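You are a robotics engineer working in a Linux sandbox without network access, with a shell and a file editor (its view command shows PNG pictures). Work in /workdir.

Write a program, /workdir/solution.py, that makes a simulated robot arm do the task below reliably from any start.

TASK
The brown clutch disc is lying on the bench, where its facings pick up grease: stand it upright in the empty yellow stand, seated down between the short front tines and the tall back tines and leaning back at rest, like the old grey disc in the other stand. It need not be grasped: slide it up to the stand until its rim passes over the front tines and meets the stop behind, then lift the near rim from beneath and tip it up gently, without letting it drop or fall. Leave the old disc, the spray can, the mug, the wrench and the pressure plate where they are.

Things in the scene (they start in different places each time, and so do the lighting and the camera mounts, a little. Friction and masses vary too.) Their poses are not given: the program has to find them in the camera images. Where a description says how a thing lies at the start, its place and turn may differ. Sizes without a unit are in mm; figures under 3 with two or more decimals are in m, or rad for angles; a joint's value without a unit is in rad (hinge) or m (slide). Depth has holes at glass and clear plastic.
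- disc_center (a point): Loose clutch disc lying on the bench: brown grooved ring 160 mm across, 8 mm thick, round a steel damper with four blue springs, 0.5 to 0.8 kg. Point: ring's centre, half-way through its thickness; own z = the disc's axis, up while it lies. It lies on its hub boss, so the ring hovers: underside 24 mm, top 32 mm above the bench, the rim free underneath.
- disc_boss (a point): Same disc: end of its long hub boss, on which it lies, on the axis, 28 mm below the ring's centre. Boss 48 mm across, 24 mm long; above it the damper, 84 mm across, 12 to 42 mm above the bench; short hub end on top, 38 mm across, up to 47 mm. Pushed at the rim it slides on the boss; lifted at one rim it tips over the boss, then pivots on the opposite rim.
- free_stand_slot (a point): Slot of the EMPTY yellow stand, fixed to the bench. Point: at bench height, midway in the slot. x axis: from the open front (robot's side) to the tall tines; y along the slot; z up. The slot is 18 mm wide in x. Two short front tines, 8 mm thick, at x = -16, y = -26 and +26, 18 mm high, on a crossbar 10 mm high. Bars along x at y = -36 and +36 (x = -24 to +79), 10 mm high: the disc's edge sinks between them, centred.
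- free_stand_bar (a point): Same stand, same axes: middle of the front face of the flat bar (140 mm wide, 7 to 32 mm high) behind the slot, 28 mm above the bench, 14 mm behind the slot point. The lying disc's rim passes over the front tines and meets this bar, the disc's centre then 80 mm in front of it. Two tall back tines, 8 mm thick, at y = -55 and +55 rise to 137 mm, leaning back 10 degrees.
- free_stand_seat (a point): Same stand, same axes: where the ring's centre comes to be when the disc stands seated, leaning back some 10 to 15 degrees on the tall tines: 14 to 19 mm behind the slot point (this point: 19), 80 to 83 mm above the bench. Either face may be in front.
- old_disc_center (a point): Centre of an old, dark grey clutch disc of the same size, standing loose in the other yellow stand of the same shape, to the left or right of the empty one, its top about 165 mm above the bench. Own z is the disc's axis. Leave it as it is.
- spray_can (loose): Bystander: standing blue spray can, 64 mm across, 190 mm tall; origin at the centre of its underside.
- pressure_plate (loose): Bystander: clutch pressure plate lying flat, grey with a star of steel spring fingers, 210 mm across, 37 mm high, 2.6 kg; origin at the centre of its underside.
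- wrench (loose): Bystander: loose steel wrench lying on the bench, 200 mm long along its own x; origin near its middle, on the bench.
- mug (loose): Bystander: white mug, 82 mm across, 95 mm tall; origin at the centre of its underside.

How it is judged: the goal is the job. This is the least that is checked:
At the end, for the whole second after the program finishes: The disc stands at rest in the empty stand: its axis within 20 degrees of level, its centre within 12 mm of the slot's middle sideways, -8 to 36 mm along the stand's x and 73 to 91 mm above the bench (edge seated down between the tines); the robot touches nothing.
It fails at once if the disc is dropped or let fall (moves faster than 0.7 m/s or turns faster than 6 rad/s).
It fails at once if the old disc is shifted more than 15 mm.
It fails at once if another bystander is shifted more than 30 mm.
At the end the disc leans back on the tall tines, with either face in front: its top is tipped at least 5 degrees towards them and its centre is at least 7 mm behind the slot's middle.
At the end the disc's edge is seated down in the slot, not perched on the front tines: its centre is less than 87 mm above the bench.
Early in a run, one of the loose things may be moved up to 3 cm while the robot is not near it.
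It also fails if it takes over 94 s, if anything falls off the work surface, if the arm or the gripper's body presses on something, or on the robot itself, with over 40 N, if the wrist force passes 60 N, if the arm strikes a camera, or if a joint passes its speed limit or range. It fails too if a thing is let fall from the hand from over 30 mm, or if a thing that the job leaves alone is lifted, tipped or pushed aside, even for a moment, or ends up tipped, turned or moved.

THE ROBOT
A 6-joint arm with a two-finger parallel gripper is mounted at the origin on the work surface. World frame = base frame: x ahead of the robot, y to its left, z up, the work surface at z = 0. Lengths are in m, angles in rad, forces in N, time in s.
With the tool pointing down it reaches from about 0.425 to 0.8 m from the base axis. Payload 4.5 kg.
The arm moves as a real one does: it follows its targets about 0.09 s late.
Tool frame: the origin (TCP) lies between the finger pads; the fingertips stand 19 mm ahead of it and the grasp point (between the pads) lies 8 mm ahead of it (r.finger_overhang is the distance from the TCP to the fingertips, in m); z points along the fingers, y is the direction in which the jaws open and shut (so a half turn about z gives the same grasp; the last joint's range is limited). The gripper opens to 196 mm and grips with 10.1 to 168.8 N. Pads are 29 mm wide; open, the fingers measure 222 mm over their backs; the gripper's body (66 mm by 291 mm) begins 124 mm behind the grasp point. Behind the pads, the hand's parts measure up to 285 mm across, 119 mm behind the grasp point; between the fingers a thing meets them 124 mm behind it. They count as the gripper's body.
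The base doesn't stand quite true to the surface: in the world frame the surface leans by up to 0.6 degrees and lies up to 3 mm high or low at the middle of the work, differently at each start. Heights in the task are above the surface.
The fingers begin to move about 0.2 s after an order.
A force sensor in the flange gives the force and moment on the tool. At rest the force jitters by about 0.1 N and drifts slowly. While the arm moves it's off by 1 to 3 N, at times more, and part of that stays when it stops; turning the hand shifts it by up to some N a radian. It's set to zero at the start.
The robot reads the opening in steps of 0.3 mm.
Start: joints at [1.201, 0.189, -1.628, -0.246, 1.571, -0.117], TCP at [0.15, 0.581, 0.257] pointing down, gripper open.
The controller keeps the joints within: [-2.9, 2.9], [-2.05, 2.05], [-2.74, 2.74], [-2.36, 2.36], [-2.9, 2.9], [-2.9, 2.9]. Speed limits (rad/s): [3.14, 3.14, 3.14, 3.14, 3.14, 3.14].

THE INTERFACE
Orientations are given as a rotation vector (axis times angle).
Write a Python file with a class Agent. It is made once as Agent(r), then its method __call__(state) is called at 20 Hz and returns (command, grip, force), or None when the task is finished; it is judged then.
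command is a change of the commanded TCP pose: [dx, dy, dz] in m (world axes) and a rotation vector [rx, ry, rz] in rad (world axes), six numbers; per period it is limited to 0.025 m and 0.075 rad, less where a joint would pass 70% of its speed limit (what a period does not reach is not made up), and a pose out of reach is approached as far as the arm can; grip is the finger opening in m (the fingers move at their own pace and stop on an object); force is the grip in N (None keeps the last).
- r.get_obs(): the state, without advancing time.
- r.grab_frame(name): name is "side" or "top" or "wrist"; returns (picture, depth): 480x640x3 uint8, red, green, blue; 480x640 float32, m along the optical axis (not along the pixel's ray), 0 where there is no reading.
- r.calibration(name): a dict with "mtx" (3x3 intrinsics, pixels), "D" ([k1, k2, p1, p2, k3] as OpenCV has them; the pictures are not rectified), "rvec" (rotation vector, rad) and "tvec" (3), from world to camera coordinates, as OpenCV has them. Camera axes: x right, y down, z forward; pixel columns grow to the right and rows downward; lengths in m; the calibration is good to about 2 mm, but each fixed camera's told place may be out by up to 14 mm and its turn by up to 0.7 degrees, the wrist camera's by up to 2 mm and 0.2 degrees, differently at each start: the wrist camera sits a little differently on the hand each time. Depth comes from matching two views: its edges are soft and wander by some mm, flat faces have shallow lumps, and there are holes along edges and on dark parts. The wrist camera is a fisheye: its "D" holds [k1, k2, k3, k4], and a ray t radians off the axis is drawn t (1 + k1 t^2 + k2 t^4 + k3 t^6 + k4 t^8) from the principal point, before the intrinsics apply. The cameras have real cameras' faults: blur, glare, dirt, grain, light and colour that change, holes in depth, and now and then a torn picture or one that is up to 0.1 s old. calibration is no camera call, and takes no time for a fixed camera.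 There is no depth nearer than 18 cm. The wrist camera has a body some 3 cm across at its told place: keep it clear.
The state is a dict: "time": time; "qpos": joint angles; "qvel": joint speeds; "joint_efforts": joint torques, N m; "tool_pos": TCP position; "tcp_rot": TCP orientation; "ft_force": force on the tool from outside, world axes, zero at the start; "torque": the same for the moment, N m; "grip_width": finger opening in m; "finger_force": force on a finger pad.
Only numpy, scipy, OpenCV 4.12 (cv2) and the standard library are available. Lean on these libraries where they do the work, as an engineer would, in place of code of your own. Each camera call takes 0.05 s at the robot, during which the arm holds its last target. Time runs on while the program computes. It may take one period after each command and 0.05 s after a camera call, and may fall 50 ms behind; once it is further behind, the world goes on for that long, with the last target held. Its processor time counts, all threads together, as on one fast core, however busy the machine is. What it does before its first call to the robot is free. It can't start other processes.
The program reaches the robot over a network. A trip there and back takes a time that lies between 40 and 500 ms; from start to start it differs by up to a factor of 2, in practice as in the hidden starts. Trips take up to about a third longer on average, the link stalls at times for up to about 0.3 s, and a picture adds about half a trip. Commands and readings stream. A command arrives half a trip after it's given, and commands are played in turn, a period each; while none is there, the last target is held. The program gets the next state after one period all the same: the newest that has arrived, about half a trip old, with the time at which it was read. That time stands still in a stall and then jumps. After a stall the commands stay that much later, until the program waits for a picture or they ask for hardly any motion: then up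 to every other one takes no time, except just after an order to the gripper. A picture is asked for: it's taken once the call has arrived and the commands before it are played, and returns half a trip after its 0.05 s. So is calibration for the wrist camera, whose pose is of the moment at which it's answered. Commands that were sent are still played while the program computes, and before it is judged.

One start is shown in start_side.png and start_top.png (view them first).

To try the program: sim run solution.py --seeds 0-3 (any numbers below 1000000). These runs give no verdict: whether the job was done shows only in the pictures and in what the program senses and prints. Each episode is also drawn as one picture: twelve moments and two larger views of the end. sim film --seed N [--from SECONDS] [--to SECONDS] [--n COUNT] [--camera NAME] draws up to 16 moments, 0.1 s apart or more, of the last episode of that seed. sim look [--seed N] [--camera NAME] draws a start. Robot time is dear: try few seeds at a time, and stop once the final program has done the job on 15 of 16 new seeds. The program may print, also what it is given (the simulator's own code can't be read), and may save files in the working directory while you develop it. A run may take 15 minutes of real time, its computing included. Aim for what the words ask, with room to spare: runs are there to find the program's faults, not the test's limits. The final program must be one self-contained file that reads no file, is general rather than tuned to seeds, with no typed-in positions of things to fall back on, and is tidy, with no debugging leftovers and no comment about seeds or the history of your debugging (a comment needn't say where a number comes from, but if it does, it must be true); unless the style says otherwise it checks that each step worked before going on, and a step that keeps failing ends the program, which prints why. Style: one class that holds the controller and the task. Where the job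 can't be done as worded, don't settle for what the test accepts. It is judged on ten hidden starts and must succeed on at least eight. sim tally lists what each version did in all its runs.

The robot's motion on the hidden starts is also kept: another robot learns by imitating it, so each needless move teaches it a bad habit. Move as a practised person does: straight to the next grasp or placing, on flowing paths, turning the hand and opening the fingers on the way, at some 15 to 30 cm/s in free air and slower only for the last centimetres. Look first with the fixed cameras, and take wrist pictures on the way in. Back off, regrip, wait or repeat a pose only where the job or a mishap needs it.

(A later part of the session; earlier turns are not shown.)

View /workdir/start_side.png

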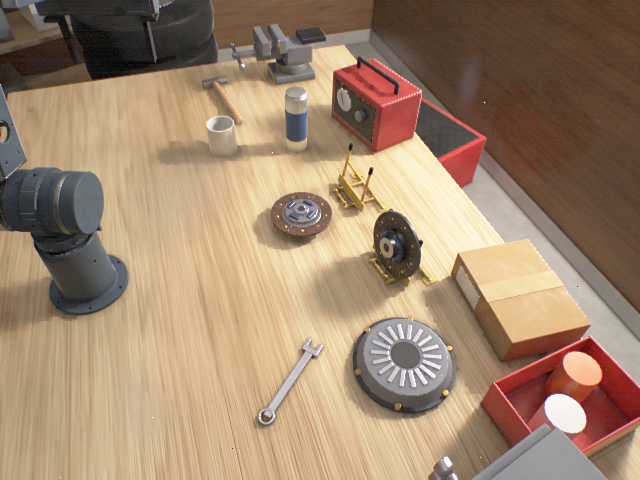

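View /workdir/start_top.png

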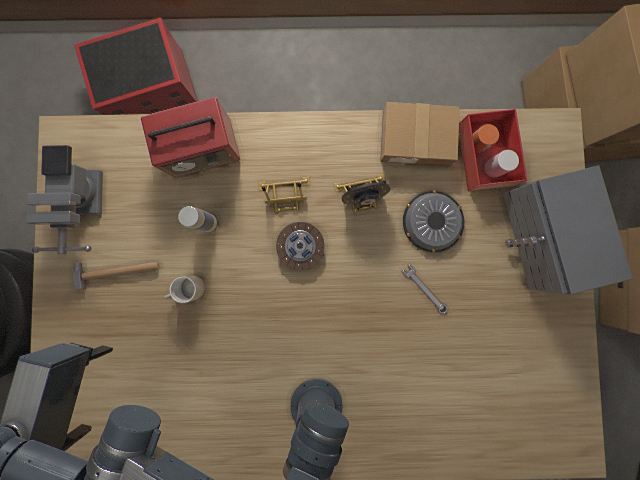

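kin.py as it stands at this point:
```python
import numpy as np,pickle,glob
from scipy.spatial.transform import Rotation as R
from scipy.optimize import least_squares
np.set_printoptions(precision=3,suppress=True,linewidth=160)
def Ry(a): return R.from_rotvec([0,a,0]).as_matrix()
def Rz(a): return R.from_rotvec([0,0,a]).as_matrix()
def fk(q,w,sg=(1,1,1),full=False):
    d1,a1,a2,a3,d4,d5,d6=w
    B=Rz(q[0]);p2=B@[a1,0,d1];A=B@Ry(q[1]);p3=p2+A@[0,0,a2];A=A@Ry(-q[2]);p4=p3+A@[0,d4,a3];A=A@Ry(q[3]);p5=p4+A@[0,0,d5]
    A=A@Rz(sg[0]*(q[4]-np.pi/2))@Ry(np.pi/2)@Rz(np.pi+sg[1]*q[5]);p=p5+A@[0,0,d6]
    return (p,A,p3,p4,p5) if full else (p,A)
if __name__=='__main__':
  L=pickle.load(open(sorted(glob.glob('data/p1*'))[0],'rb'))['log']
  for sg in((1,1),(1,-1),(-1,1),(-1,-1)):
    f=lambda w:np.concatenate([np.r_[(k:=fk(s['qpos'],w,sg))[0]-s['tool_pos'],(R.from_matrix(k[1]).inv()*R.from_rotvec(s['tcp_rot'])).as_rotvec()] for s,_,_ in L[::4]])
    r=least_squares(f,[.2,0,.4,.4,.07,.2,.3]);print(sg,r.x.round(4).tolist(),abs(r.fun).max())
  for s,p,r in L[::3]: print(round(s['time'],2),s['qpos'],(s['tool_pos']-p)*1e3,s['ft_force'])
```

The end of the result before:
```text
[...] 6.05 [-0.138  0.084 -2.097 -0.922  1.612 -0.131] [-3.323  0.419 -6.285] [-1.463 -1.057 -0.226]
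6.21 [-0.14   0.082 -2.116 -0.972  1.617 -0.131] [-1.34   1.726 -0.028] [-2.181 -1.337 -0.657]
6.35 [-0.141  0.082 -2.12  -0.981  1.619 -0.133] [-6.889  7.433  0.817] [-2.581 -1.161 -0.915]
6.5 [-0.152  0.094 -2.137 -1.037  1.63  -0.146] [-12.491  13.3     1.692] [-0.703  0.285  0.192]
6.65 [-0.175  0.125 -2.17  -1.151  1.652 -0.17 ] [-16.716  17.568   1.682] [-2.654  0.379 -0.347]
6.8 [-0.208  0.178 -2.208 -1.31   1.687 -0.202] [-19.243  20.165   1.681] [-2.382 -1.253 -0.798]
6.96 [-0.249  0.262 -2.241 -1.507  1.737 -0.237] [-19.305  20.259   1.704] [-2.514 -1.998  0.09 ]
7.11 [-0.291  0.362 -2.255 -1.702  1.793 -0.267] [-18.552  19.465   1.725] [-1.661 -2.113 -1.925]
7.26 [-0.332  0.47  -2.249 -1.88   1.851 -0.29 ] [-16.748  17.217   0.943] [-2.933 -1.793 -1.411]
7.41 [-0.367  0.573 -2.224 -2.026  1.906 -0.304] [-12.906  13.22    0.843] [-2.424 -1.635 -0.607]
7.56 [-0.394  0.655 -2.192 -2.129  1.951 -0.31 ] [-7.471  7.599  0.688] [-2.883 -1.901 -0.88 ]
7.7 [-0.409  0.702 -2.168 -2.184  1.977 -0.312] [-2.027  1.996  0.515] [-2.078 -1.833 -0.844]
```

```bash
cd /workdir; cat > ik.py <<'E'
from kin import *
W=[0.2644, 0.0, 0.3739, 0.3106, 0.0701, 0.2245, 0.2986]
def ori(yaw,tilt): return R.from_euler('ZYX',[yaw,np.radians(-tilt),np.pi])
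def ik(p,Q):
    f=lambda q:np.r_[(k:=fk(q,W))[0]-p,(R.from_matrix(k[1]).inv()*Q).as_rotvec()]
    r=least_squares(f,[0,.4,-1.8,-.6,1.57,0]);return r.x,abs(r.fun).max()
if __name__=='__main__':
  for p,yaw in(([.67,.15,.082],.3),([.72,.18,.082],0),([.67,-.15,.082],.15),([.74,-.15,.082],0),([.67,-.15,.082],-.3)):
    for t in(20,25,30,35,40,45,50):
      q,e=ik(p,ori(yaw,t));print(p,t,q,round(e,4),'j4',fk(q,W,full=True)[3])
  for p in([.47,0,.028],[.6,.1,.028],[.6,.1,.2]):
    for t in(-30,-40,-50,-60):
      Q=ori(0,t);q,e=ik(p,Q);print(p,t,q,round(e,4),'j5',fk(q,W,full=True)[4],'cam',p+Q.apply([.072,0,-.23]),'body',p+Q.apply([.033,0,-.12]))
E
python3 ik.py; sim film --seed 9 --from 4.6 --to 8.5 --n 4
```

View /workdir/pics/film_6_9.png

```text
[0.67, 0.15, 0.082] 20 [ 0.086  0.647 -2.014 -1.432  1.643 -0.201] 0.0 j4 [0.362 0.102 0.287]
[0.67, 0.15, 0.082] 25 [ 0.077  0.702 -2.075 -1.633  1.664 -0.203] 0.0 j4 [0.346 0.097 0.26 ]
[0.67, 0.15, 0.082] 30 [ 0.067  0.774 -2.12  -1.835  1.686 -0.202] 0.0 j4 [0.332 0.093 0.231]
[0.67, 0.15, 0.082] 35 [ 0.058  0.861 -2.145 -2.032  1.709 -0.2  ] 0.0 j4 [0.321 0.089 0.2  ]
[0.67, 0.15, 0.082] 40 [ 0.047  0.958 -2.15  -2.219  1.732 -0.195] 0.0 j4 [0.313 0.085 0.169]
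[0.67, 0.15, 0.082] 45 [ 0.037  1.059 -2.135 -2.391  1.756 -0.188] 0.0 j4 [0.307 0.082 0.137]
[0.67, 0.15, 0.082] 50 [ 0.027  1.162 -2.099 -2.544  1.779 -0.178] 0.0 j4 [0.304 0.078 0.105]
[0.72, 0.18, 0.082] 20 [ 0.174  0.735 -1.798 -1.306  1.511  0.164] 0.0 j4 [0.41  0.143 0.287]
[0.72, 0.18, 0.082] 25 [ 0.181  0.777 -1.859 -1.496  1.495  0.164] 0.0 j4 [0.393 0.143 0.259]
[0.72, 0.18, 0.082] 30 [ 0.188  0.835 -1.904 -1.683  1.477  0.163] 0.0 j4 [0.379 0.143 0.23 ]
[0.72, 0.18, 0.082] 35 [ 0.195  0.905 -1.929 -1.864  1.459  0.161] 0.0 j4 [0.367 0.144 0.199]
[0.72, 0.18, 0.082] 40 [ 0.203  0.985 -1.934 -2.036  1.441  0.156] 0.0 j4 [0.358 0.145 0.168]
[0.72, 0.18, 0.082] 45 [ 0.21   1.072 -1.92  -2.195  1.423  0.149] 0.0 j4 [0.352 0.147 0.136]
[0.72, 0.18, 0.082] 50 [ 0.217  1.162 -1.886 -2.338  1.405  0.141] 0.0 j4 [0.348 0.149 0.104]
[0.67, -0.15, 0.082] 20 [-0.401  0.631 -1.994 -1.355  1.751 -0.524] 0.0 j4 [ 0.372 -0.082  0.296]
[0.67, -0.15, 0.082] 25 [-0.423  0.677 -2.057 -1.536  1.802 -0.53 ] 0.0 j4 [ 0.355 -0.083  0.271]
[0.67, -0.15, 0.082] 30 [-0.446  0.739 -2.105 -1.719  1.855 -0.531] 0.0 j4 [ 0.34  -0.085  0.244]
[0.67, -0.15, 0.082] 35 [-0.47   0.816 -2.136 -1.9    1.91  -0.529] 0.0 j4 [ 0.327 -0.087  0.215]
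[0.67, -0.15, 0.082] 40 [-0.493  0.906 -2.149 -2.075  1.967 -0.521] 0.0 j4 [ 0.316 -0.09   0.186]
[0.67, -0.15, 0.082] 45 [-0.517  1.004 -2.142 -2.241  2.023 -0.508] 0.0 j4 [ 0.308 -0.094  0.154]
[0.67, -0.15, 0.082] 50 [-0.54   1.107 -2.113 -2.392  2.08  -0.488] 0.0 j4 [ 0.302 -0.099  0.122]
[0.74, -0.15, 0.082] 20 [-0.338  0.746 -1.756 -1.262  1.685 -0.319] 0.0 j4 [ 0.438 -0.08   0.29 ]
[0.74, -0.15, 0.082] 25 [-0.351  0.782 -1.823 -1.447  1.717 -0.32 ] 0.0 j4 [ 0.421 -0.079  0.263]
[0.74, -0.15, 0.082] 30 [-0.364  0.834 -1.873 -1.63   1.75  -0.319] 0.0 j4 [ 0.406 -0.08   0.234]
[0.74, -0.15, 0.082] 35 [-0.377  0.899 -1.904 -1.809  1.784 -0.314] 0.0 j4 [ 0.394 -0.081  0.204]
[0.74, -0.15, 0.082] 40 [-0.391  0.976 -1.916 -1.98   1.818 -0.306] 0.0 j4 [ 0.384 -0.082  0.173]
[0.74, -0.15, 0.082] 45 [-0.404  1.06  -1.907 -2.14   1.853 -0.294] 0.0 j4 [ 0.377 -0.085  0.141]
[0.74, -0.15, 0.082] 50 [-0.417  1.15  -1.878 -2.286  1.887 -0.278] 0.0 j4 [ 0.372 -0.088  0.109]
[0.67, -0.15, 0.082] 20 [-0.326  0.652 -2.012 -1.442  1.58  -0.025] 0.0 j4 [ 0.373 -0.052  0.286]
[0.67, -0.15, 0.082] 25 [-0.328  0.708 -2.072 -1.646  1.582 -0.025] 0.0 j4 [ 0.357 -0.047  0.258]
[0.67, -0.15, 0.082] 30 [-0.329  0.782 -2.114 -1.849  1.585 -0.025] 0.0 j4 [ 0.343 -0.043  0.228]
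[0.67, -0.15, 0.082] 35 [-0.33   0.869 -2.138 -2.047  1.588 -0.025] 0.0 j4 [ 0.332 -0.04   0.198]
[0.67, -0.15, 0.082] 40 [-0.331  0.966 -2.14  -2.234  1.591 -0.024] 0.0 j4 [ 0.324 -0.037  0.166]
[0.67, -0.15, 0.082] 45 [-0.333  1.068 -2.123 -2.405  1.594 -0.023] 0.0 j4 [ 0.318 -0.036  0.134]
[0.67, -0.15, 0.082] 50 [-0.334  1.169 -2.085 -2.556  1.597 -0.022] 0.0 j4 [ 0.315 -0.035  0.102]
[0.47, 0, 0.028] -30 [-0.113  0.498 -1.75  -0.156  1.514 -0.098] 0.0 j5 [0.619 0.    0.287] cam [0.647 0.    0.191] body [0.559 0.    0.115]
[0.47, 0, 0.028] -40 [-0.106  0.637 -1.492  0.137  1.503 -0.081] 0.0 j5 [0.662 0.    0.257] cam [0.673 0.    0.158] body [0.572 0.    0.099]
[0.47, 0, 0.028] -50 [-0.1    0.805 -1.206  0.431  1.494 -0.065] 0.0 j5 [0.699 0.    0.22 ] cam [0.692 0.    0.121] body [0.583 0.    0.08 ]
[0.47, 0, 0.028] -60 [-0.096  1.007 -0.866  0.742  1.487 -0.048] 0.0 j5 [0.729 0.    0.177] cam [0.705 0.    0.081] body [0.59  0.    0.059]
[0.6, 0.1, 0.028] -30 [ 0.04   0.816 -1.157  0.121  1.591  0.034] 0.0 j5 [0.749 0.1   0.287] cam [0.777 0.1   0.191] body [0.689 0.1   0.115]
[0.6, 0.1, 0.028] -40 [ 0.038  1.018 -0.746  0.505  1.595  0.029] 0.0 j5 [0.792 0.1   0.257] cam [0.803 0.1   0.158] body [0.702 0.1   0.099]
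[0.6, 0.1, 0.028] -50 [ 0.035  1.386 -0.     1.052  1.598  0.022] 0.0128 j5 [0.815 0.098 0.219] cam [0.822 0.1   0.121] body [0.713 0.1   0.08 ]
[0.6, 0.1, 0.028] -60 [0.028 1.423 0.    1.174 1.597 0.014] 0.0643 j5 [0.791 0.092 0.173] cam [0.835 0.1   0.081] body [0.72  0.1   0.059]
[0.6, 0.1, 0.2] -30 [ 0.04   0.728 -0.755  0.611  1.591  0.034] 0.0 j5 [0.749 0.1   0.459] cam [0.777 0.1   0.363] body [0.689 0.1   0.287]
[0.6, 0.1, 0.2] -40 [0.037 1.11  0.    1.155 1.595 0.028] 0.0087 j5 [0.783 0.099 0.425] cam [0.803 0.1   0.33 ] body [0.702 0.1   0.271]
[0.6, 0.1, 0.2] -50 [0.03  1.154 0.    1.271 1.595 0.02 ] 0.0543 j5 [0.771 0.093 0.372] cam [0.822 0.1   0.293] body [0.713 0.1   0.252]
[0.6, 0.1, 0.2] -60 [0.023 1.204 0.    1.384 1.594 0.012] 0.099 j5 [0.755 0.088 0.319] cam [0.835 0.1   0.253] body [0.72  0.1   0.231]
picture: /workdir/pics/part_0_9.png
```

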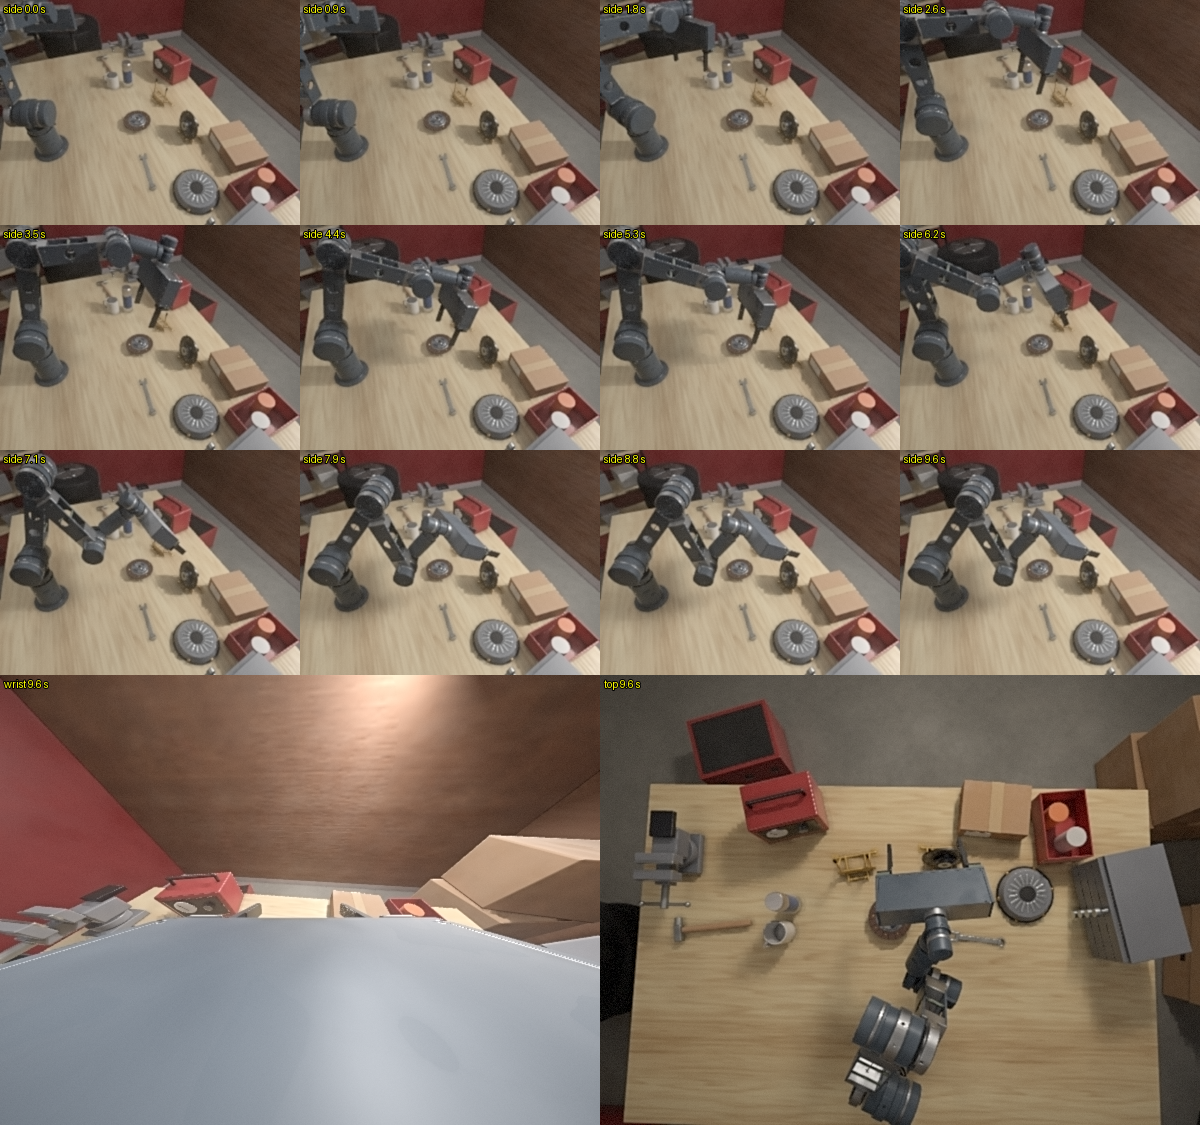

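```bash
cd /workdir; cat > v4.py <<'E'
import cv2,numpy as np,pickle,glob
from scipy import ndimage as ni
from scipy.spatial.transform import Rotation as R
def cloud(f,fish):
    im,z,c=f[:3];Rc=R.from_rotvec(c['rvec']).as_matrix()
    uv=np.mgrid[:480,:640][::-1].reshape(2,-1).T.astype(float).copy()
    r=np.c_[(cv2.fisheye if fish else cv2).undistortPoints(uv[:,None],c['mtx'],c['D'])[:,0],np.ones(len(uv))]
    P=(r*z.reshape(-1,1)-c['tvec'])@Rc
    m=(abs(P[:,0]-.6)<.25)&(abs(P[:,1])<.3)&(abs(P[:,2])<.04);A=np.c_[P[:,:2],np.ones(len(P))];k=m
    for t in(.01,.005,.004,.004):
      w=np.linalg.lstsq(A[k],P[k,2],rcond=None)[0];h=P[:,2]-A@w;k=m&(abs(h)<t)
    if fish:print(w[:2],w@[.6,0,1],h[k].std())
    P[:,2]=h;P[z.ravel()==0]=0
    return P.reshape(480,640,3)
np.set_printoptions(precision=4,suppress=True)
rows=[]
for f in sorted(glob.glob('data/*')):
  d=pickle.load(open(f,'rb'));P=cloud(d['top'],0);print(f)
  l,n=ni.label((P[...,2]>.02)&(abs(P[...,1])<.5)&(P[...,0]>.25))
  for i in range(1,n+1):
    q=P[l==i]
    if len(q)>60:print('  ',q.min(0)[:2],q.max(0),np.median(q[:,2]).round(3))
  if 'w0' in d:
    row=[]
    for k in('w0','w1'):
      h=cloud(d[k],1)[...,2]
      H=cv2.applyColorMap(np.clip((h+.01)/.07*255,0,255).astype('u1'),cv2.COLORMAP_TURBO);H[d[k][1]==0]=0
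      im=cv2.GaussianBlur(d[k][0].astype('f4'),(0,0),.7)+8;Y=np.log((im[...,0]+im[...,1])/2/im[...,2]);Y=cv2.morphologyEx(Y,cv2.MORPH_TOPHAT,np.ones((13,13)))
      Y=cv2.cvtColor(np.clip(Y*400,0,255).astype('u1'),cv2.COLOR_GRAY2BGR)
      row+=[cv2.resize(a[80:272,160:416],None,fx=2,fy=2) for a in(H,Y)]
    rows.append(np.hstack(row))
cv2.imwrite('pics/m.png',np.vstack(rows))
E
python3 v4.py
```

View /workdir/pics/m.png

```text
data/p1_25786.pkl
   [0.7761 0.2552] [1.004  0.4997 0.2104] 0.17
   [ 0.8009 -0.4997] [ 1.0114 -0.2263  0.0881] 0.079
   [ 0.6925 -0.2654] [ 0.7749 -0.0941  0.1555] 0.104
   [0.6875 0.2017] [0.7262 0.2372 0.109 ] 0.047
   [ 0.5065 -0.4998] [ 0.6901 -0.3778  0.0443] 0.033
   [0.5203 0.3455] [0.5883 0.4199 0.1965] 0.166
   [ 0.4081 -0.0705] [0.5667 0.0885 0.0517] 0.033
   [0.3841 0.3637] [0.4979 0.4843 0.0859] 0.052
[-0.0035 -0.0062] -0.001199063771278853 0.0014197569208455663
[-0.0014 -0.0056] -0.0007109371054668784 0.0010901594931050263
data/p1_49619.pkl
   [0.7637 0.2373] [1.0069 0.4998 0.2063] 0.168
   [ 0.7883 -0.5   ] [ 1.0022 -0.2442  0.0912] 0.079
   [ 0.6623 -0.2221] [ 0.7419 -0.0788  0.1542] 0.111
   [ 0.5021 -0.4935] [ 0.6898 -0.3129  0.0445] 0.034
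   [0.5173 0.3136] [0.5952 0.382  0.1949] 0.169
   [0.4025 0.068 ] [0.566  0.2255 0.0516] 0.033
   [0.3444 0.3265] [0.4677 0.4434 0.0844] 0.055
[-0.0032 -0.0049] 0.001459820247620615 0.0014253520257777425
[-0.0006 -0.0043] 0.0012268352234912569 0.0010772653245297477
data/p1_61064.pkl
   [0.7575 0.245 ] [1.0147 0.4997 0.2076] 0.168
   [ 0.7907 -0.5   ] [ 0.9974 -0.2349  0.0898] 0.08
   [ 0.6774 -0.2117] [ 0.769  -0.049   0.1532] 0.106
   [0.6812 0.1239] [0.7483 0.1535 0.1099] 0.035
   [ 0.5413 -0.4914] [ 0.7211 -0.2955  0.0443] 0.035
   [0.4961 0.3539] [0.5621 0.4386 0.1943] 0.169
   [ 0.3937 -0.0718] [0.5554 0.0776 0.0532] 0.033
   [0.3257 0.2688] [0.451  0.369  0.0832] 0.05
[-0.0069  0.0013] 0.004996416366283299 0.0014109514246158463
[-0.005   0.0011] 0.004863527720594868 0.0010829294897863099
data/start_38512.pkl
   [0.7731 0.2435] [0.9952 0.4995 0.2073] 0.168
   [ 0.7911 -0.4992] [ 1.0095 -0.2339  0.0904] 0.08
   [0.6691 0.0395] [0.7675 0.1974 0.151 ] 0.104
   [ 0.6703 -0.1067] [ 0.7294 -0.053   0.1081] 0.029
   [ 0.4729 -0.4997] [ 0.6657 -0.3383  0.0446] 0.034
   [0.5649 0.3771] [0.6545 0.4998 0.1947] 0.158
   [ 0.4284 -0.0969] [0.593  0.0675 0.0506] 0.032
   [0.4162 0.3531] [0.5046 0.4065 0.0808] 0.057
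   [0.4264 0.3055] [0.4788 0.3363 0.0802] 0.055
data/start_44859.pkl
   [0.7582 0.2623] [1.023  0.4998 0.2085] 0.168
   [ 0.7847 -0.5   ] [ 0.9978 -0.2178  0.09  ] 0.079
   [0.6246 0.0656] [0.7159 0.2294 0.1577] 0.105
   [ 0.4899 -0.4952] [ 0.6871 -0.3057  0.0458] 0.035
   [0.4926 0.383 ] [0.5773 0.4835 0.1952] 0.165
   [0.4138 0.0551] [0.5768 0.2117 0.0532] 0.033
   [0.356 0.36 ] [0.4747 0.4275 0.0832] 0.052
   [0.3951 0.3194] [0.4718 0.3635 0.083 ] 0.052
data/start_55736.pkl
   [0.7646 0.232 ] [1.0121 0.4983 0.2098] 0.169
   [ 0.7879 -0.4996] [ 1.0037 -0.2418  0.0905] 0.079
   [0.6274 0.0671] [0.6919 0.24   0.1535] 0.107
   [ 0.5097 -0.4998] [ 0.6945 -0.3385  0.0422] 0.032
   [0.5291 0.3572] [0.6183 0.4517 0.1944] 0.161
   [ 0.3717 -0.1241] [0.5279 0.0295 0.0531] 0.033
   [0.4111 0.2494] [0.5125 0.3659 0.0839] 0.048
data/start_7197.pkl
   [0.7675 0.2427] [1.0247 0.5    0.2066] 0.169
   [ 0.7954 -0.4998] [ 1.0026 -0.2327  0.0892] 0.078
   [0.6982 0.0625] [0.7705 0.2118 0.1539] 0.109
   [ 0.4939 -0.489 ] [ 0.6862 -0.3077  0.043 ] 0.033
   [0.5807 0.367 ] [0.6539 0.4434 0.1946] 0.159
   [ 0.4133 -0.1131] [0.5785 0.0424 0.0526] 0.034
   [0.3892 0.3181] [0.4871 0.4425 0.0851] 0.055
```

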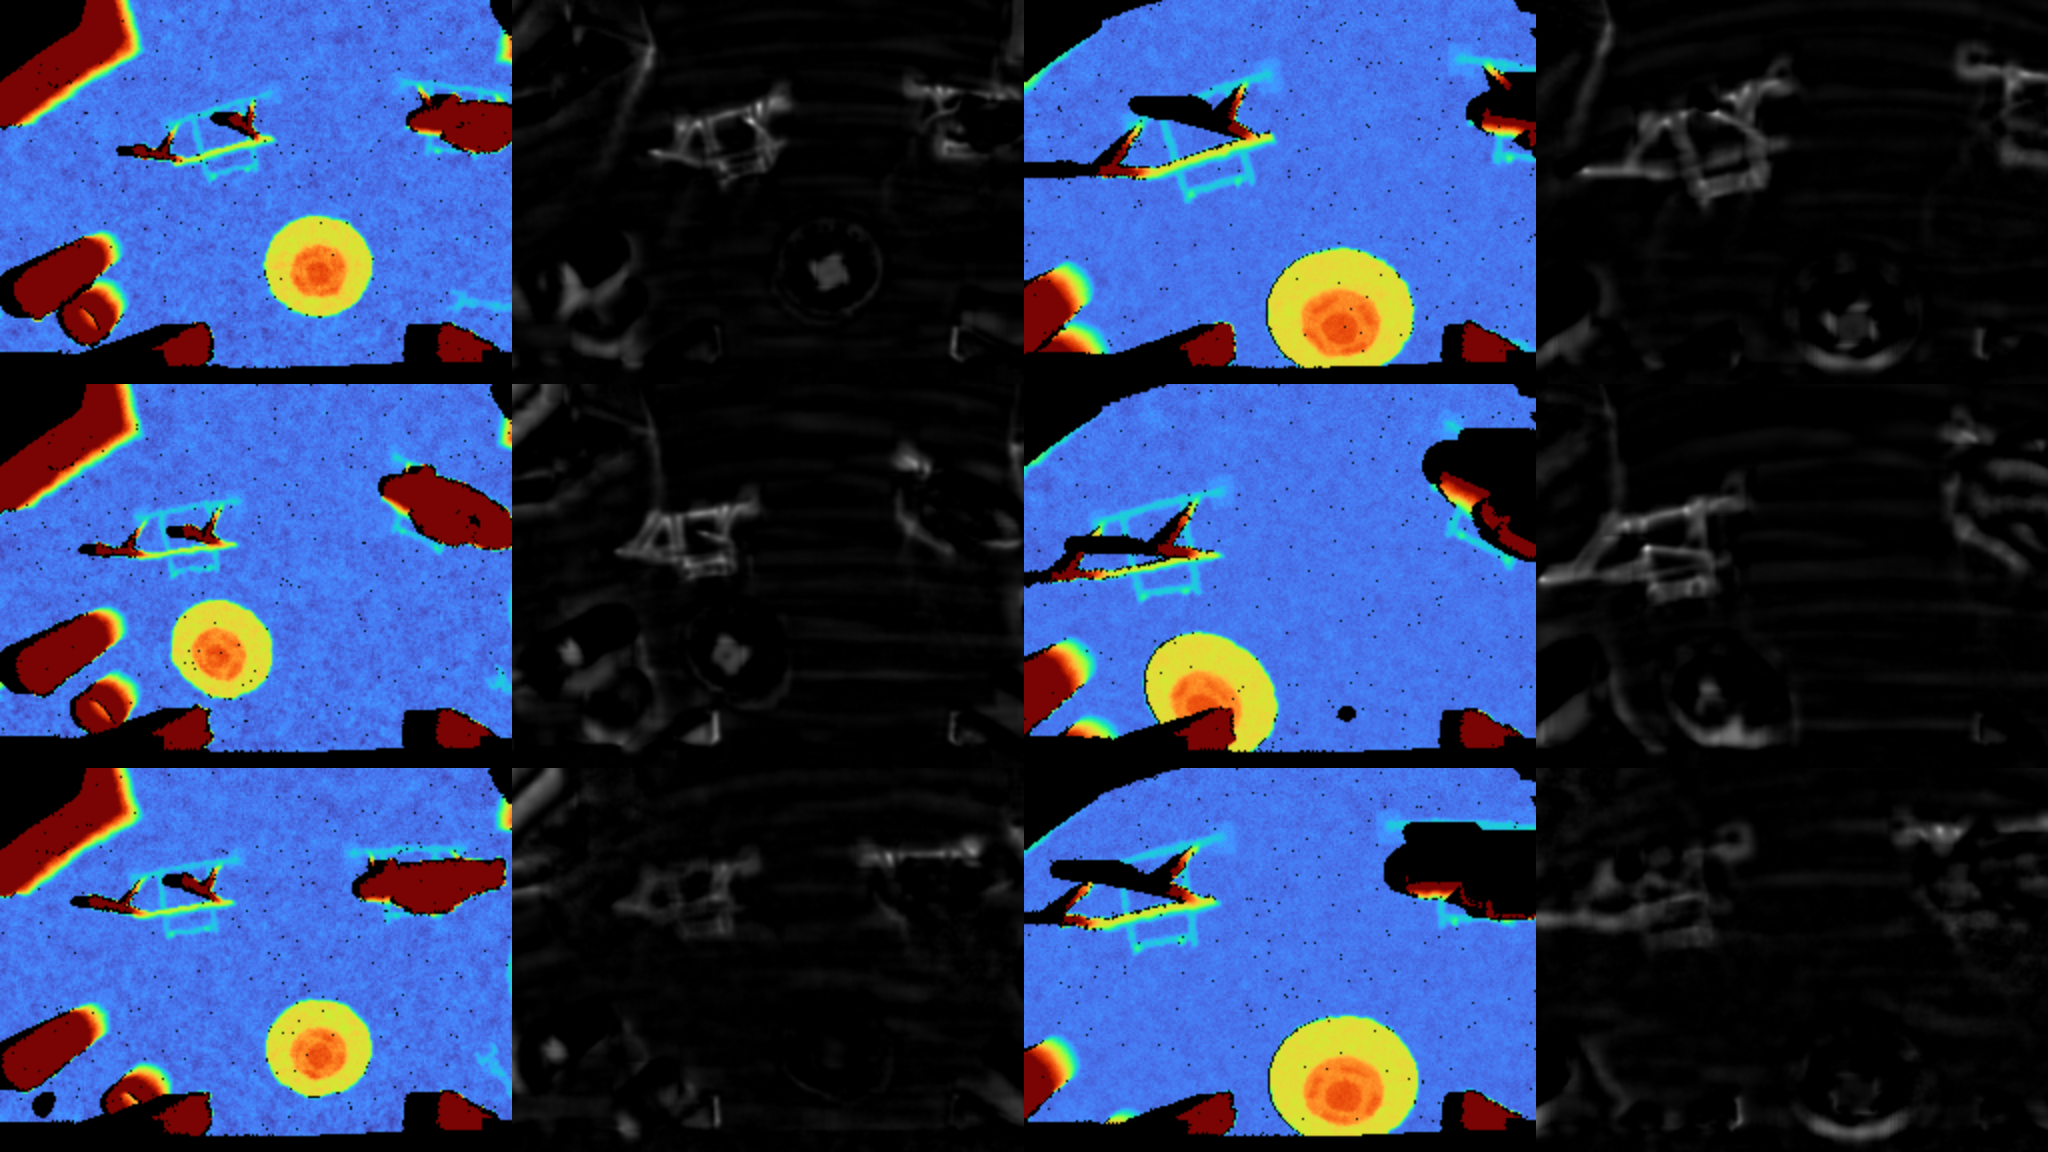

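```bash
cd /workdir; cat > solution.py <<'E'
"""Stand the loose clutch disc upright in the empty stand.

The pads hold the disc by its edge, at the two ends of a diameter, clear of the
facings. The far rim is brought over the front tines to the stop. With a light
grip the pads then act as trunnions: the disc tips up about its far rim until
it meets the tall tines, is lowered into the slot, and only then let go.

A pose is (x, y, z, yaw, tilt) of the grasp point. The jaws are level and open
across the heading `yaw`; a positive tilt points the fingers ahead.
"""
import cv2
import numpy as np
from scipy import ndimage
from scipy.interpolate import BPoly
from scipy.optimize import least_squares, minimize
from scipy.spatial.transform import Rotation


class Agent:
    PERIOD = 0.05

    # Disc.
    RADIUS, HALF_THICK, LYING_Z = 0.080, 0.004, 0.028
    # Stand, in its own axes.
    STOP_X, STOP_TOP, SEAT_Z = 0.014, 0.032, 0.0815
    TINE_LEAN = np.radians(10)
    # Hand.
    GRASP_AHEAD, OPEN, NEAR_REACH = 0.008, 0.196, 0.425
    CARRY_GRIP, SWIVEL_GRIP = 30.0, 14.0
    MAX_PICK_TILT, PLACE_TILT = np.radians(14), np.radians(-20)
    # Speeds and acceleration; a radian of turn counts as TURN_LENGTH of path.
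    FAST, NEAR, TIPPING, FEELING = 0.29, 0.08, 0.06, 0.008
    ACCELERATION, TURN_LENGTH = 0.6, 0.25
    # Grid on the bench onto which depth pictures are resampled.
    CELL, GRID_ORIGIN, GRID_SHAPE = 0.0025, np.array([0.28, -0.55]), (280, 440)

    def __init__(self, r):
        self.r = r
        self.grip, self.grip_force = self.OPEN, self.CARRY_GRIP
        self.state = self.pose = self.hand_eye = None
        self.disc = self.stand = self.bench = None
        self.steps = self.task()

    def __call__(self, state):
        self.state = state
        try:
            return next(self.steps), self.grip, self.grip_force
        except StopIteration:
            print("Done: the disc stands in the stand.")
        except RuntimeError as reason:
            print(f"Stopped: {reason}.")
        return None

    # ------------------------------------------------------------------ task

    def task(self):
        self.survey()
        yield from self.approach()
        yield from self.pick()
        yield from self.tip_up()
        yield from self.seat()
        yield from self.release()

    def survey(self):
        """Find the disc and the empty stand roughly with a fixed camera."""
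        tool = Rotation.from_rotvec(self.state["tcp_rot"])
        yaw, pitch, _ = tool.as_euler("ZYX")
        self.pose = np.r_[self.grasp_point(), yaw, -pitch]
        self.hand_eye = self.r.calibration("wrist"), self.state
        for camera in ("top", "top", "side", "top", "side"):
            view = self.look(camera)
            self.disc, self.stand = self.find_disc(view), self.find_stand(view)
            if self.disc is not None and self.stand is not None:
                return
        raise RuntimeError("the fixed cameras do not show the disc and the empty stand")

    def approach(self):
        """Swing in above the bystanders to where the wrist camera sees both."""
        start, end = self.pose, self.hover_pose()
        yield from self.move([start, np.r_[end[:2], start[2], end[3:]], np.r_[end[:2], start[2], end[3:]], end], self.FAST)

    def pick_pose(self, bench_z):
        tilt = min((np.hypot(*self.disc) - self.NEAR_REACH) / 0.3, self.MAX_PICK_TILT)
        return np.r_[self.disc, bench_z + self.LYING_Z, self.stand[2], tilt]

    def hover_pose(self):
        pick = self.pick_pose(0.0)
        return pick + np.r_[self.orientation(pick).apply([-0.03, 0, -0.15]), 0, 0]

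    def pick(self):
        yield from self.hold(0.1)
        view = self.look("wrist")
        self.disc, self.stand = self.find_disc(view), self.find_stand(view, self.stand)
        self.bench = view["bench"]
        pick = self.pick_pose(self.bench @ np.r_[self.disc, 1])
        yield from self.move([self.pose, pick + [0, 0, 0.08, 0, 0], pick + [0, 0, 0.05, 0, 0], pick], self.FAST)
        self.grip = 2 * self.RADIUS - 0.02
        yield from self.hold(1.0)

    def stand_pose(self, x, z, tilt):
        """Pose over the stand's centre line, from stand coordinates."""
        slot, yaw = self.stand[:2], self.stand[2]
        xy = slot + x * np.array([np.cos(yaw), np.sin(yaw)])
        return np.r_[xy, z + self.bench @ np.r_[slot, 1], yaw, tilt]

    def tip_up(self):
        slope = np.linspace(self.pose[4] - self.PLACE_TILT, np.pi / 2, 40)
        rim_z = np.interp(slope, np.radians([50, 90]), [0.023, 0.011])
        x = self.STOP_X - self.RADIUS * np.cos(slope) - self.HALF_THICK * np.sin(slope)
        z = rim_z + self.RADIUS * np.sin(slope) - self.HALF_THICK * np.cos(slope)
        arc = [self.stand_pose(*p, self.PLACE_TILT) for p in zip(x, z)]
        carry = self.curve([self.pose, self.pose + [0, 0, 0.09, 0, 0],
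                            self.stand_pose(x[0] - 0.06, z[0] + 0.03, self.PLACE_TILT),
                            self.stand_pose(x[0] - 0.04, z[0], self.PLACE_TILT), arc[0]])
        yield from self.follow(carry, self.FAST)
        self.grip_force = self.SWIVEL_GRIP
        yield from self.follow(np.array(arc), self.TIPPING / 2)

    def seat(self):
        ahead = np.array([np.cos(self.stand[2]), np.sin(self.stand[2]), 0])
        yield from self.hold(0.3)
        yield from self.feel(self.stand_pose(0.028, 0.089, self.PLACE_TILT), ahead, 8)
        yield from self.hold(0.5)
        yield from self.move([self.pose, self.pose + np.r_[-0.004 * ahead, 0, np.radians(-2.5)]], self.TIPPING)
        yield from self.hold(0.3)
        yield from self.feel(self.pose + np.r_[-0.003 * ahead[:2], -0.016, 0, 0], np.array([0, 0, -1]), 4)
        yield from self.hold(0.5)

    def release(self):
        self.grip = self.OPEN
        yield from self.hold(0.7)
        yield from self.move([self.pose, self.pose + [0, 0, 0.12, 0, 0]], self.FAST)
        yield from self.hold(0.1)
        self.look("wrist")
        self.look("side")

    # ---------------------------------------------------------------- motion

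    @staticmethod
    def orientation(pose):
        return Rotation.from_euler("ZYX", [pose[3], -pose[4], np.pi])

    def grasp_point(self):
        tool = Rotation.from_rotvec(self.state["tcp_rot"])
        return self.state["tool_pos"] + tool.apply([0, 0, self.GRASP_AHEAD])

    def command(self, pose):
        """The change of TCP pose that makes `pose` the commanded one."""
        old, new = self.orientation(self.pose), self.orientation(pose)
        offset = [0, 0, self.GRASP_AHEAD]
        shift = pose[:3] - new.apply(offset) - self.pose[:3] + old.apply(offset)
        self.pose = pose
        return np.r_[shift, (new * old.inv()).as_rotvec()]

    def hold(self, seconds):
        for _ in range(round(seconds / self.PERIOD)):
            yield np.zeros(6)

    @staticmethod
    def curve(controls):
        """Poses along the Bezier curve with these control poses."""
        return BPoly(np.array(controls)[:, None], [0, 1])(np.linspace(0, 1, 200))

    def move(self, controls, speed):
        yield from self.follow(self.curve(controls), speed)

    def follow(self, path, speed):
        weights = [1, 1, 1, self.TURN_LENGTH, self.TURN_LENGTH]
        step = np.linalg.norm(np.diff(path, axis=0) * weights, axis=1)
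        along = np.r_[0, np.cumsum(step)]
        limit = np.full(len(path), 1.0) * speed
        limit[[0, -1]] = 0
        v = np.sqrt((limit ** 2 + 2 * self.ACCELERATION * abs(along - along[:, None])).min(axis=1))
        times = np.r_[0, np.cumsum(2 * step / (v[1:] + v[:-1]))]
        for t in np.linspace(0, times[-1], int(times[-1] / self.PERIOD) + 2)[1:]:
            if np.linalg.norm(self.state["ft_force"]) > 30:
                raise RuntimeError("blocked")
            yield self.command(np.array([np.interp(t, times, column) for column in path.T]))

    def feel(self, goal, direction, force):
        rest = self.state["ft_force"]
        count = int(np.linalg.norm((goal - self.pose)[:3]) / (self.FEELING * self.PERIOD))
        for pose in np.linspace(self.pose, goal, count + 1)[1:]:
            if (rest - self.state["ft_force"]) @ direction > force:
                return True
            yield self.command(pose)
        return False

    # ------------------------------------------------------------ perception

    def look(self, camera):
        """Take a depth picture; the arm must be at rest for the wrist camera."""
        _, depth = self.r.grab_frame(camera)
        calibration = self.hand_eye[0] if camera == "wrist" else self.r.calibration(camera)
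        axes = Rotation.from_rotvec(calibration["rvec"]).inv()
        eye = -axes.apply(calibration["tvec"])
        if camera == "wrist":
            then, now = self.hand_eye[1], self.r.get_obs()
            turn = Rotation.from_rotvec(now["tcp_rot"]) * Rotation.from_rotvec(then["tcp_rot"]).inv()
            axes, eye = turn * axes, now["tool_pos"] + turn.apply(eye - then["tool_pos"])
        lens = cv2.fisheye if camera == "wrist" else cv2
        return self.bench_view(depth, lens, calibration, axes, eye)

    def bench_view(self, depth, lens, calibration, axes, eye):
        """What the ray to each grid cell hits, and how high above the bench."""
        to_ray = np.array([[0, self.CELL, self.GRID_ORIGIN[0] - eye[0]],
                           [self.CELL, 0, self.GRID_ORIGIN[1] - eye[1]],
                           [0, 0, -eye[2]]])
        to_camera = axes.as_matrix().T @ to_ray
        maps = lens.initUndistortRectifyMap(calibration["mtx"], calibration["D"], np.linalg.inv(to_camera),
                                            np.eye(3), self.GRID_SHAPE[::-1], cv2.CV_32FC1)
        depth = cv2.remap(depth, *maps, cv2.INTER_NEAREST)
        rows, columns = np.indices(self.GRID_SHAPE)
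        cells = np.dstack([columns, rows, np.ones(self.GRID_SHAPE)])
        scale = np.where(depth > 0, depth, np.nan) / (cells @ to_camera[2])
        points = eye + cells @ to_ray.T * scale[..., None]

        sample = points[::4, ::4].reshape(-1, 3)
        sample = sample[abs(sample[:, 2]) < 0.05]
        design = np.c_[sample[:, :2], np.ones(len(sample))]
        bench = np.array([0, 0, np.median(sample[:, 2])])
        for band in (0.012, 0.005, 0.003):
            on_bench = abs(sample[:, 2] - design @ bench) < band
            bench = np.linalg.lstsq(design[on_bench], sample[on_bench, 2], rcond=None)[0]
        height = points[..., 2] - points[..., :2] @ bench[:2] - bench[2]
        return {"eye": eye, "bench": bench, "xy": points[..., :2], "height": height}

    def sample(self, view, image, xy, height):
        """Read a grid image where points at `height` above the bench are seen."""
        eye, bench = view["eye"], view["bench"]
        z = height + xy @ bench[:2] + bench[2]
        seen = eye[:2] + (xy - eye[:2]) * (eye[2] / (eye[2] - z))[..., None]
        return ndimage.map_coordinates(image, np.moveaxis((seen - self.GRID_ORIGIN) / self.CELL, -1, 0), order=1)

    def locate(self, view, cells, height):
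        """Where a point is that lies at `height` and is seen in a grid cell."""
        eye, bench = view["eye"], view["bench"]
        seen = self.GRID_ORIGIN + cells * self.CELL
        z = height + seen @ bench[:2] + bench[2]
        return eye[:2] + (seen - eye[:2]) * (1 - z / eye[2])[..., None]

    def find_disc(self, view):
        """Centre (x, y) of the lying disc, or None."""
        height = view["height"]
        top = self.LYING_Z + self.HALF_THICK
        raised = (height > top / 2) & (height < 2 * top)
        evidence = raised.astype(np.float32) - (height < top / 2)
        radius = self.RADIUS / self.CELL / (1 - top / view["eye"][2])
        span = np.arange(-int(1.3 * radius), int(1.3 * radius) + 1)
        distance = np.hypot(span, span[:, None]) / radius
        inside, around = distance < 1, (distance > 1) & (distance < 1.3)
        match = cv2.filter2D(evidence, -1, inside / inside.sum() - around / around.sum())
        _, best, _, cell = cv2.minMaxLoc(match)
        if best < 1.1:
            return None
        centre = self.locate(view, np.array(cell[::-1]), top)

        # Fit a circle to the edge, along those spokes that nothing hides.
        angles = np.linspace(0, 2 * np.pi, 90, endpoint=False)
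        spokes = np.c_[np.cos(angles), np.sin(angles)]
        radii = self.RADIUS + np.linspace(-0.016, 0.016, 33)
        xy = centre + spokes[:, None] * radii[:, None]
        on_disc, unread, hidden = (self.sample(view, mask.astype(np.float32), xy, top - 0.002).mean(axis=1)
                                   for mask in (raised, np.isnan(height), height > 2 * top))
        clear = (unread < 0.25) & (hidden == 0)
        if clear.mean() < 0.4:
            return None
        edge = (radii[0] + np.ptp(radii) * (on_disc + unread / 2))[clear]
        fit = least_squares(lambda p: spokes[clear] @ p[:2] + p[2] - edge, [0, 0, self.RADIUS],
                            loss="soft_l1", f_scale=0.002).x
        self.dbg = best, clear.mean(), fit
        return centre + fit[:2] if abs(fit[2] - self.RADIUS) < 0.008 else None

    def find_stand(self, view, rough=None):
        """Slot (x, y, yaw) of the empty stand, or None.

        The stand's bars must be seen raised, and the bench bare between them.
        """
        bar_x, bar_z = self.STOP_X + 0.003, 0.024
        lines = [  # one half of the stand: from, to (mm), weight
            ((17, 4, 24), (17, 66, 24), 0.30),    # flat bar
            ((-16, 2, 7), (-16, 30, 7), 0.15),    # front crossbar
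            ((-20, 36, 7), (70, 36, 7), 0.25),    # bar along x
            ((75, 4, 7), (75, 70, 7), 0.15),      # back crossbar
            ((21, 55, 50), (34, 55, 125), 0.15),  # tall tine
            ((48, 0, 0), (48, 20, 0), -0.25),     # bare bench
            ((-36, 4, 0), (-36, 60, 0), -0.25),
            ((-12, 52, 0), (-12, 75, 0), -0.25),
            ((-10, 92, 0), (50, 92, 0), -0.25)]
        half = np.vstack([np.linspace(a, b, 8) for a, b, _ in lines]) / 1000
        model = np.vstack([half, half * [1, -1, 1]])
        weights = np.tile(np.repeat([line[2] for line in lines], 8), 2) / 16
        height = view["height"]
        raised = np.nan_to_num(np.clip(height / 0.014, 0, 1), nan=0.7).astype(np.float32)
        smooth = cv2.GaussianBlur(raised, (0, 0), 1.2)

        def score(poses, every=1):
            x, y, z = model[::every].T
            cos, sin = np.cos(poses[..., 2:]), np.sin(poses[..., 2:])
            xy = poses[..., None, :2] + np.stack([cos * x - sin * y, sin * x + cos * y], axis=-1)
            return self.sample(view, smooth, xy, z) @ weights[::every]

        # Try every thin raised spot as the middle of the flat bar.
        thin = cv2.morphologyEx(smooth, cv2.MORPH_TOPHAT, np.ones((15, 15), np.uint8))
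        spots = self.locate(view, 2 * np.argwhere(thin[::2, ::2] > 0.45), bar_z)
        if rough is None:
            yaws = np.arctan2(spots[:, 1:], spots[:, :1]) + np.radians(np.arange(-42, 43, 6))
        else:
            spots = spots[np.linalg.norm(spots - rough[:2], axis=1) < 0.07]
            yaws = np.tile(rough[2] + np.radians([-6, -3, 0, 3, 6]), (len(spots), 1))
        if not len(spots):
            return None
        poses = np.dstack([spots[:, :1] - bar_x * np.cos(yaws), spots[:, 1:] - bar_x * np.sin(yaws), yaws])
        poses = poses.reshape(-1, 3)
        start = poses[np.argmax(score(poses, every=4))]
        simplex = start + np.vstack([np.zeros(3), np.diag([0.003, 0.005, 0.04])])
        fit = minimize(lambda pose: -score(pose), start, method="Nelder-Mead",
                       options={"initial_simplex": simplex, "xatol": 3e-4, "fatol": 1e-3})
        self.dbg = -fit.fun, len(spots)
        return fit.x if -fit.fun > 0.3 else None
E
cat > t.py <<'E'
import cv2,numpy as np,pickle,glob,time
from scipy.spatial.transform import Rotation as R
from solution import Agent
np.set_printoptions(precision=4,suppress=True,linewidth=170,legacy='1.25');cv2.setNumThreads(1)
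a=Agent(None);tiles=[]
for f in sorted(glob.glob('data/[ps]*')):
  d=pickle.load(open(f,'rb'));print(f);s0=None
  for k in('top','side','w0','w1'):
    if k not in d: continue
    c=d[k][2];ax=R.from_rotvec(c['rvec']).inv();t=time.time()
    v=a.bench_view(d[k][1],cv2.fisheye if k[0]=='w' else cv2,c,ax,-ax.apply(c['tvec']))
    p=a.find_disc(v);g=a.dbg;s=a.find_stand(v,s0 if k[0]=='w' else None)
    if k=='top':s0=s
    print(' ',k,p,np.r_[g],s,np.r_[a.dbg],None if s is None or p is None else s[:2]-p,round(time.time()-t,3))
    if k[0]=='w':
      x,y=np.mgrid[.1:-.05:-.0005,.1:-.1:-.0005];C,S=np.cos(s[2]),np.sin(s[2])
      h=a.sample(v,np.nan_to_num(v['height'],nan=-.01),s[:2]+np.dstack([C*x-S*y,S*x+C*y]),.007)
      H=cv2.applyColorMap(np.clip((h+.005)/.04*255,0,255).astype('u1'),cv2.COLORMAP_TURBO)
      for X in(-16,75):H[(100-X)*2,::3]=255
      for Y in(-36,36):H[::3,(100-Y)*2]=255
      tiles.append(H)
cv2.imwrite('pics/m.png',np.vstack([np.hstack(tiles[i::2]) for i in(0,1)]))
E
python3 t.py
```

View /workdir/pics/m.png

```text
data/p1_25786.pkl
  top [0.4888 0.0085] [ 1.863   1.      0.0013 -0.0006  0.0806] [0.664  0.1431 0.1518] [  0.5589 319.    ] [0.1752 0.1346] 0.05
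  side [0.4637 0.011 ] [ 1.8089  1.     -0.0003  0.0011  0.0822] [0.6415 0.1571 0.2044] [  0.4596 754.    ] [0.1778 0.1461] 0.065
  w0 [0.4971 0.0066] [ 1.9309  1.     -0.0011 -0.0005  0.0806] [0.6539 0.1306 0.1835] [  0.57 191.  ] [0.1567 0.1241] 0.027
  w1 [0.498  0.0074] [ 1.6632  0.7667 -0.0019  0.0006  0.0809] [0.6545 0.1318 0.1649] [  0.5568 231.    ] [0.1564 0.1243] 0.028
data/p1_49619.pkl
  top [0.4842 0.1447] [ 1.8623  1.     -0.0002 -0.0005  0.0807] [0.633  0.1791 0.0227] [  0.5293 400.    ] [0.1487 0.0344] 0.061
  side [0.4815 0.1338] [1.7915 0.9333 0.001  0.0016 0.0816] [ 0.6486  0.2562 -0.4762] [  0.431 593.   ] [0.1671 0.1223] 0.074
  w0 [0.5027 0.1542] [ 1.9108  1.     -0.0008  0.0012  0.0804] [0.6391 0.1855 0.0361] [  0.4707 141.    ] [0.1364 0.0313] 0.037
  w1 [0.5027 0.1559] [ 1.424   0.7333 -0.0024  0.0016  0.0809] [0.639  0.1905 0.0443] [  0.5448 150.    ] [0.1363 0.0346] 0.037
data/p1_61064.pkl
  top [0.473  0.0024] [1.8415 1.     0.0009 0.001  0.0785] [0.6669 0.1836 0.0808] [  0.6486 337.    ] [0.1939 0.1812] 0.052
  side [0.4821 0.0207] [1.791  0.9667 0.0011 0.0031 0.0817] [0.6798 0.2176 0.0733] [  0.4354 490.    ] [0.1977 0.1969] 0.047
  w0 [0.4773 0.0057] [ 1.8794  1.     -0.0009  0.001   0.08  ] [0.6721 0.1842 0.0354] [  0.4628 163.    ] [0.1948 0.1785] 0.028
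  w1 [0.5013 0.0034] [ 1.629   0.7667 -0.0025  0.0011  0.0805] [0.6733 0.1849 0.0165] [  0.4819 190.    ] [0.172  0.1815] 0.026
data/start_38512.pkl
  top [ 0.5121 -0.0133] [1.8382 1.     0.0011 0.0003 0.0799] [ 0.6648 -0.116   0.1314] [  0.6146 409.    ] [ 0.1527 -0.1028] 0.042
  side [ 0.4998 -0.0152] [1.8069 1.     0.0009 0.0006 0.0809] [ 0.6557 -0.1115  0.2167] [  0.5701 652.    ] [ 0.1558 -0.0964] 0.049
data/start_44859.pkl
  top [0.4968 0.1297] [ 1.884   1.     -0.0001  0.0001  0.0798] [ 0.6447 -0.0894  0.0581] [  0.5992 596.    ] [ 0.1479 -0.2191] 0.083
  side [0.5043 0.1057] [1.7257 0.9667 0.0001 0.0043 0.0829] [ 0.6518 -0.1056  0.0978] [  0.5764 723.    ] [ 0.1475 -0.2112] 0.088
data/start_55736.pkl
  top [ 0.4507 -0.0479] [ 1.84    1.     -0.     -0.0002  0.078 ] [0.4337 0.2835 0.6066] [  0.5025 513.    ] [-0.017   0.3314] 0.07
  side [ 0.4589 -0.0358] [1.862  1.     0.0003 0.0018 0.0801] [ 0.6623 -0.0964  0.0692] [  0.5017 588.    ] [ 0.2034 -0.0607] 0.053
data/start_7197.pkl
  top [ 0.4954 -0.0391] [ 1.8025  1.      0.0017 -0.001   0.0809] [ 0.6734 -0.0862 -0.0194] [  0.5503 313.    ] [ 0.178 -0.047] 0.039
  side [ 0.5022 -0.0336] [1.769  0.9778 0.0017 0.0015 0.0809] [ 0.6789 -0.0729 -0.0656] [  0.4435 458.    ] [ 0.1768 -0.0392] 0.059
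```

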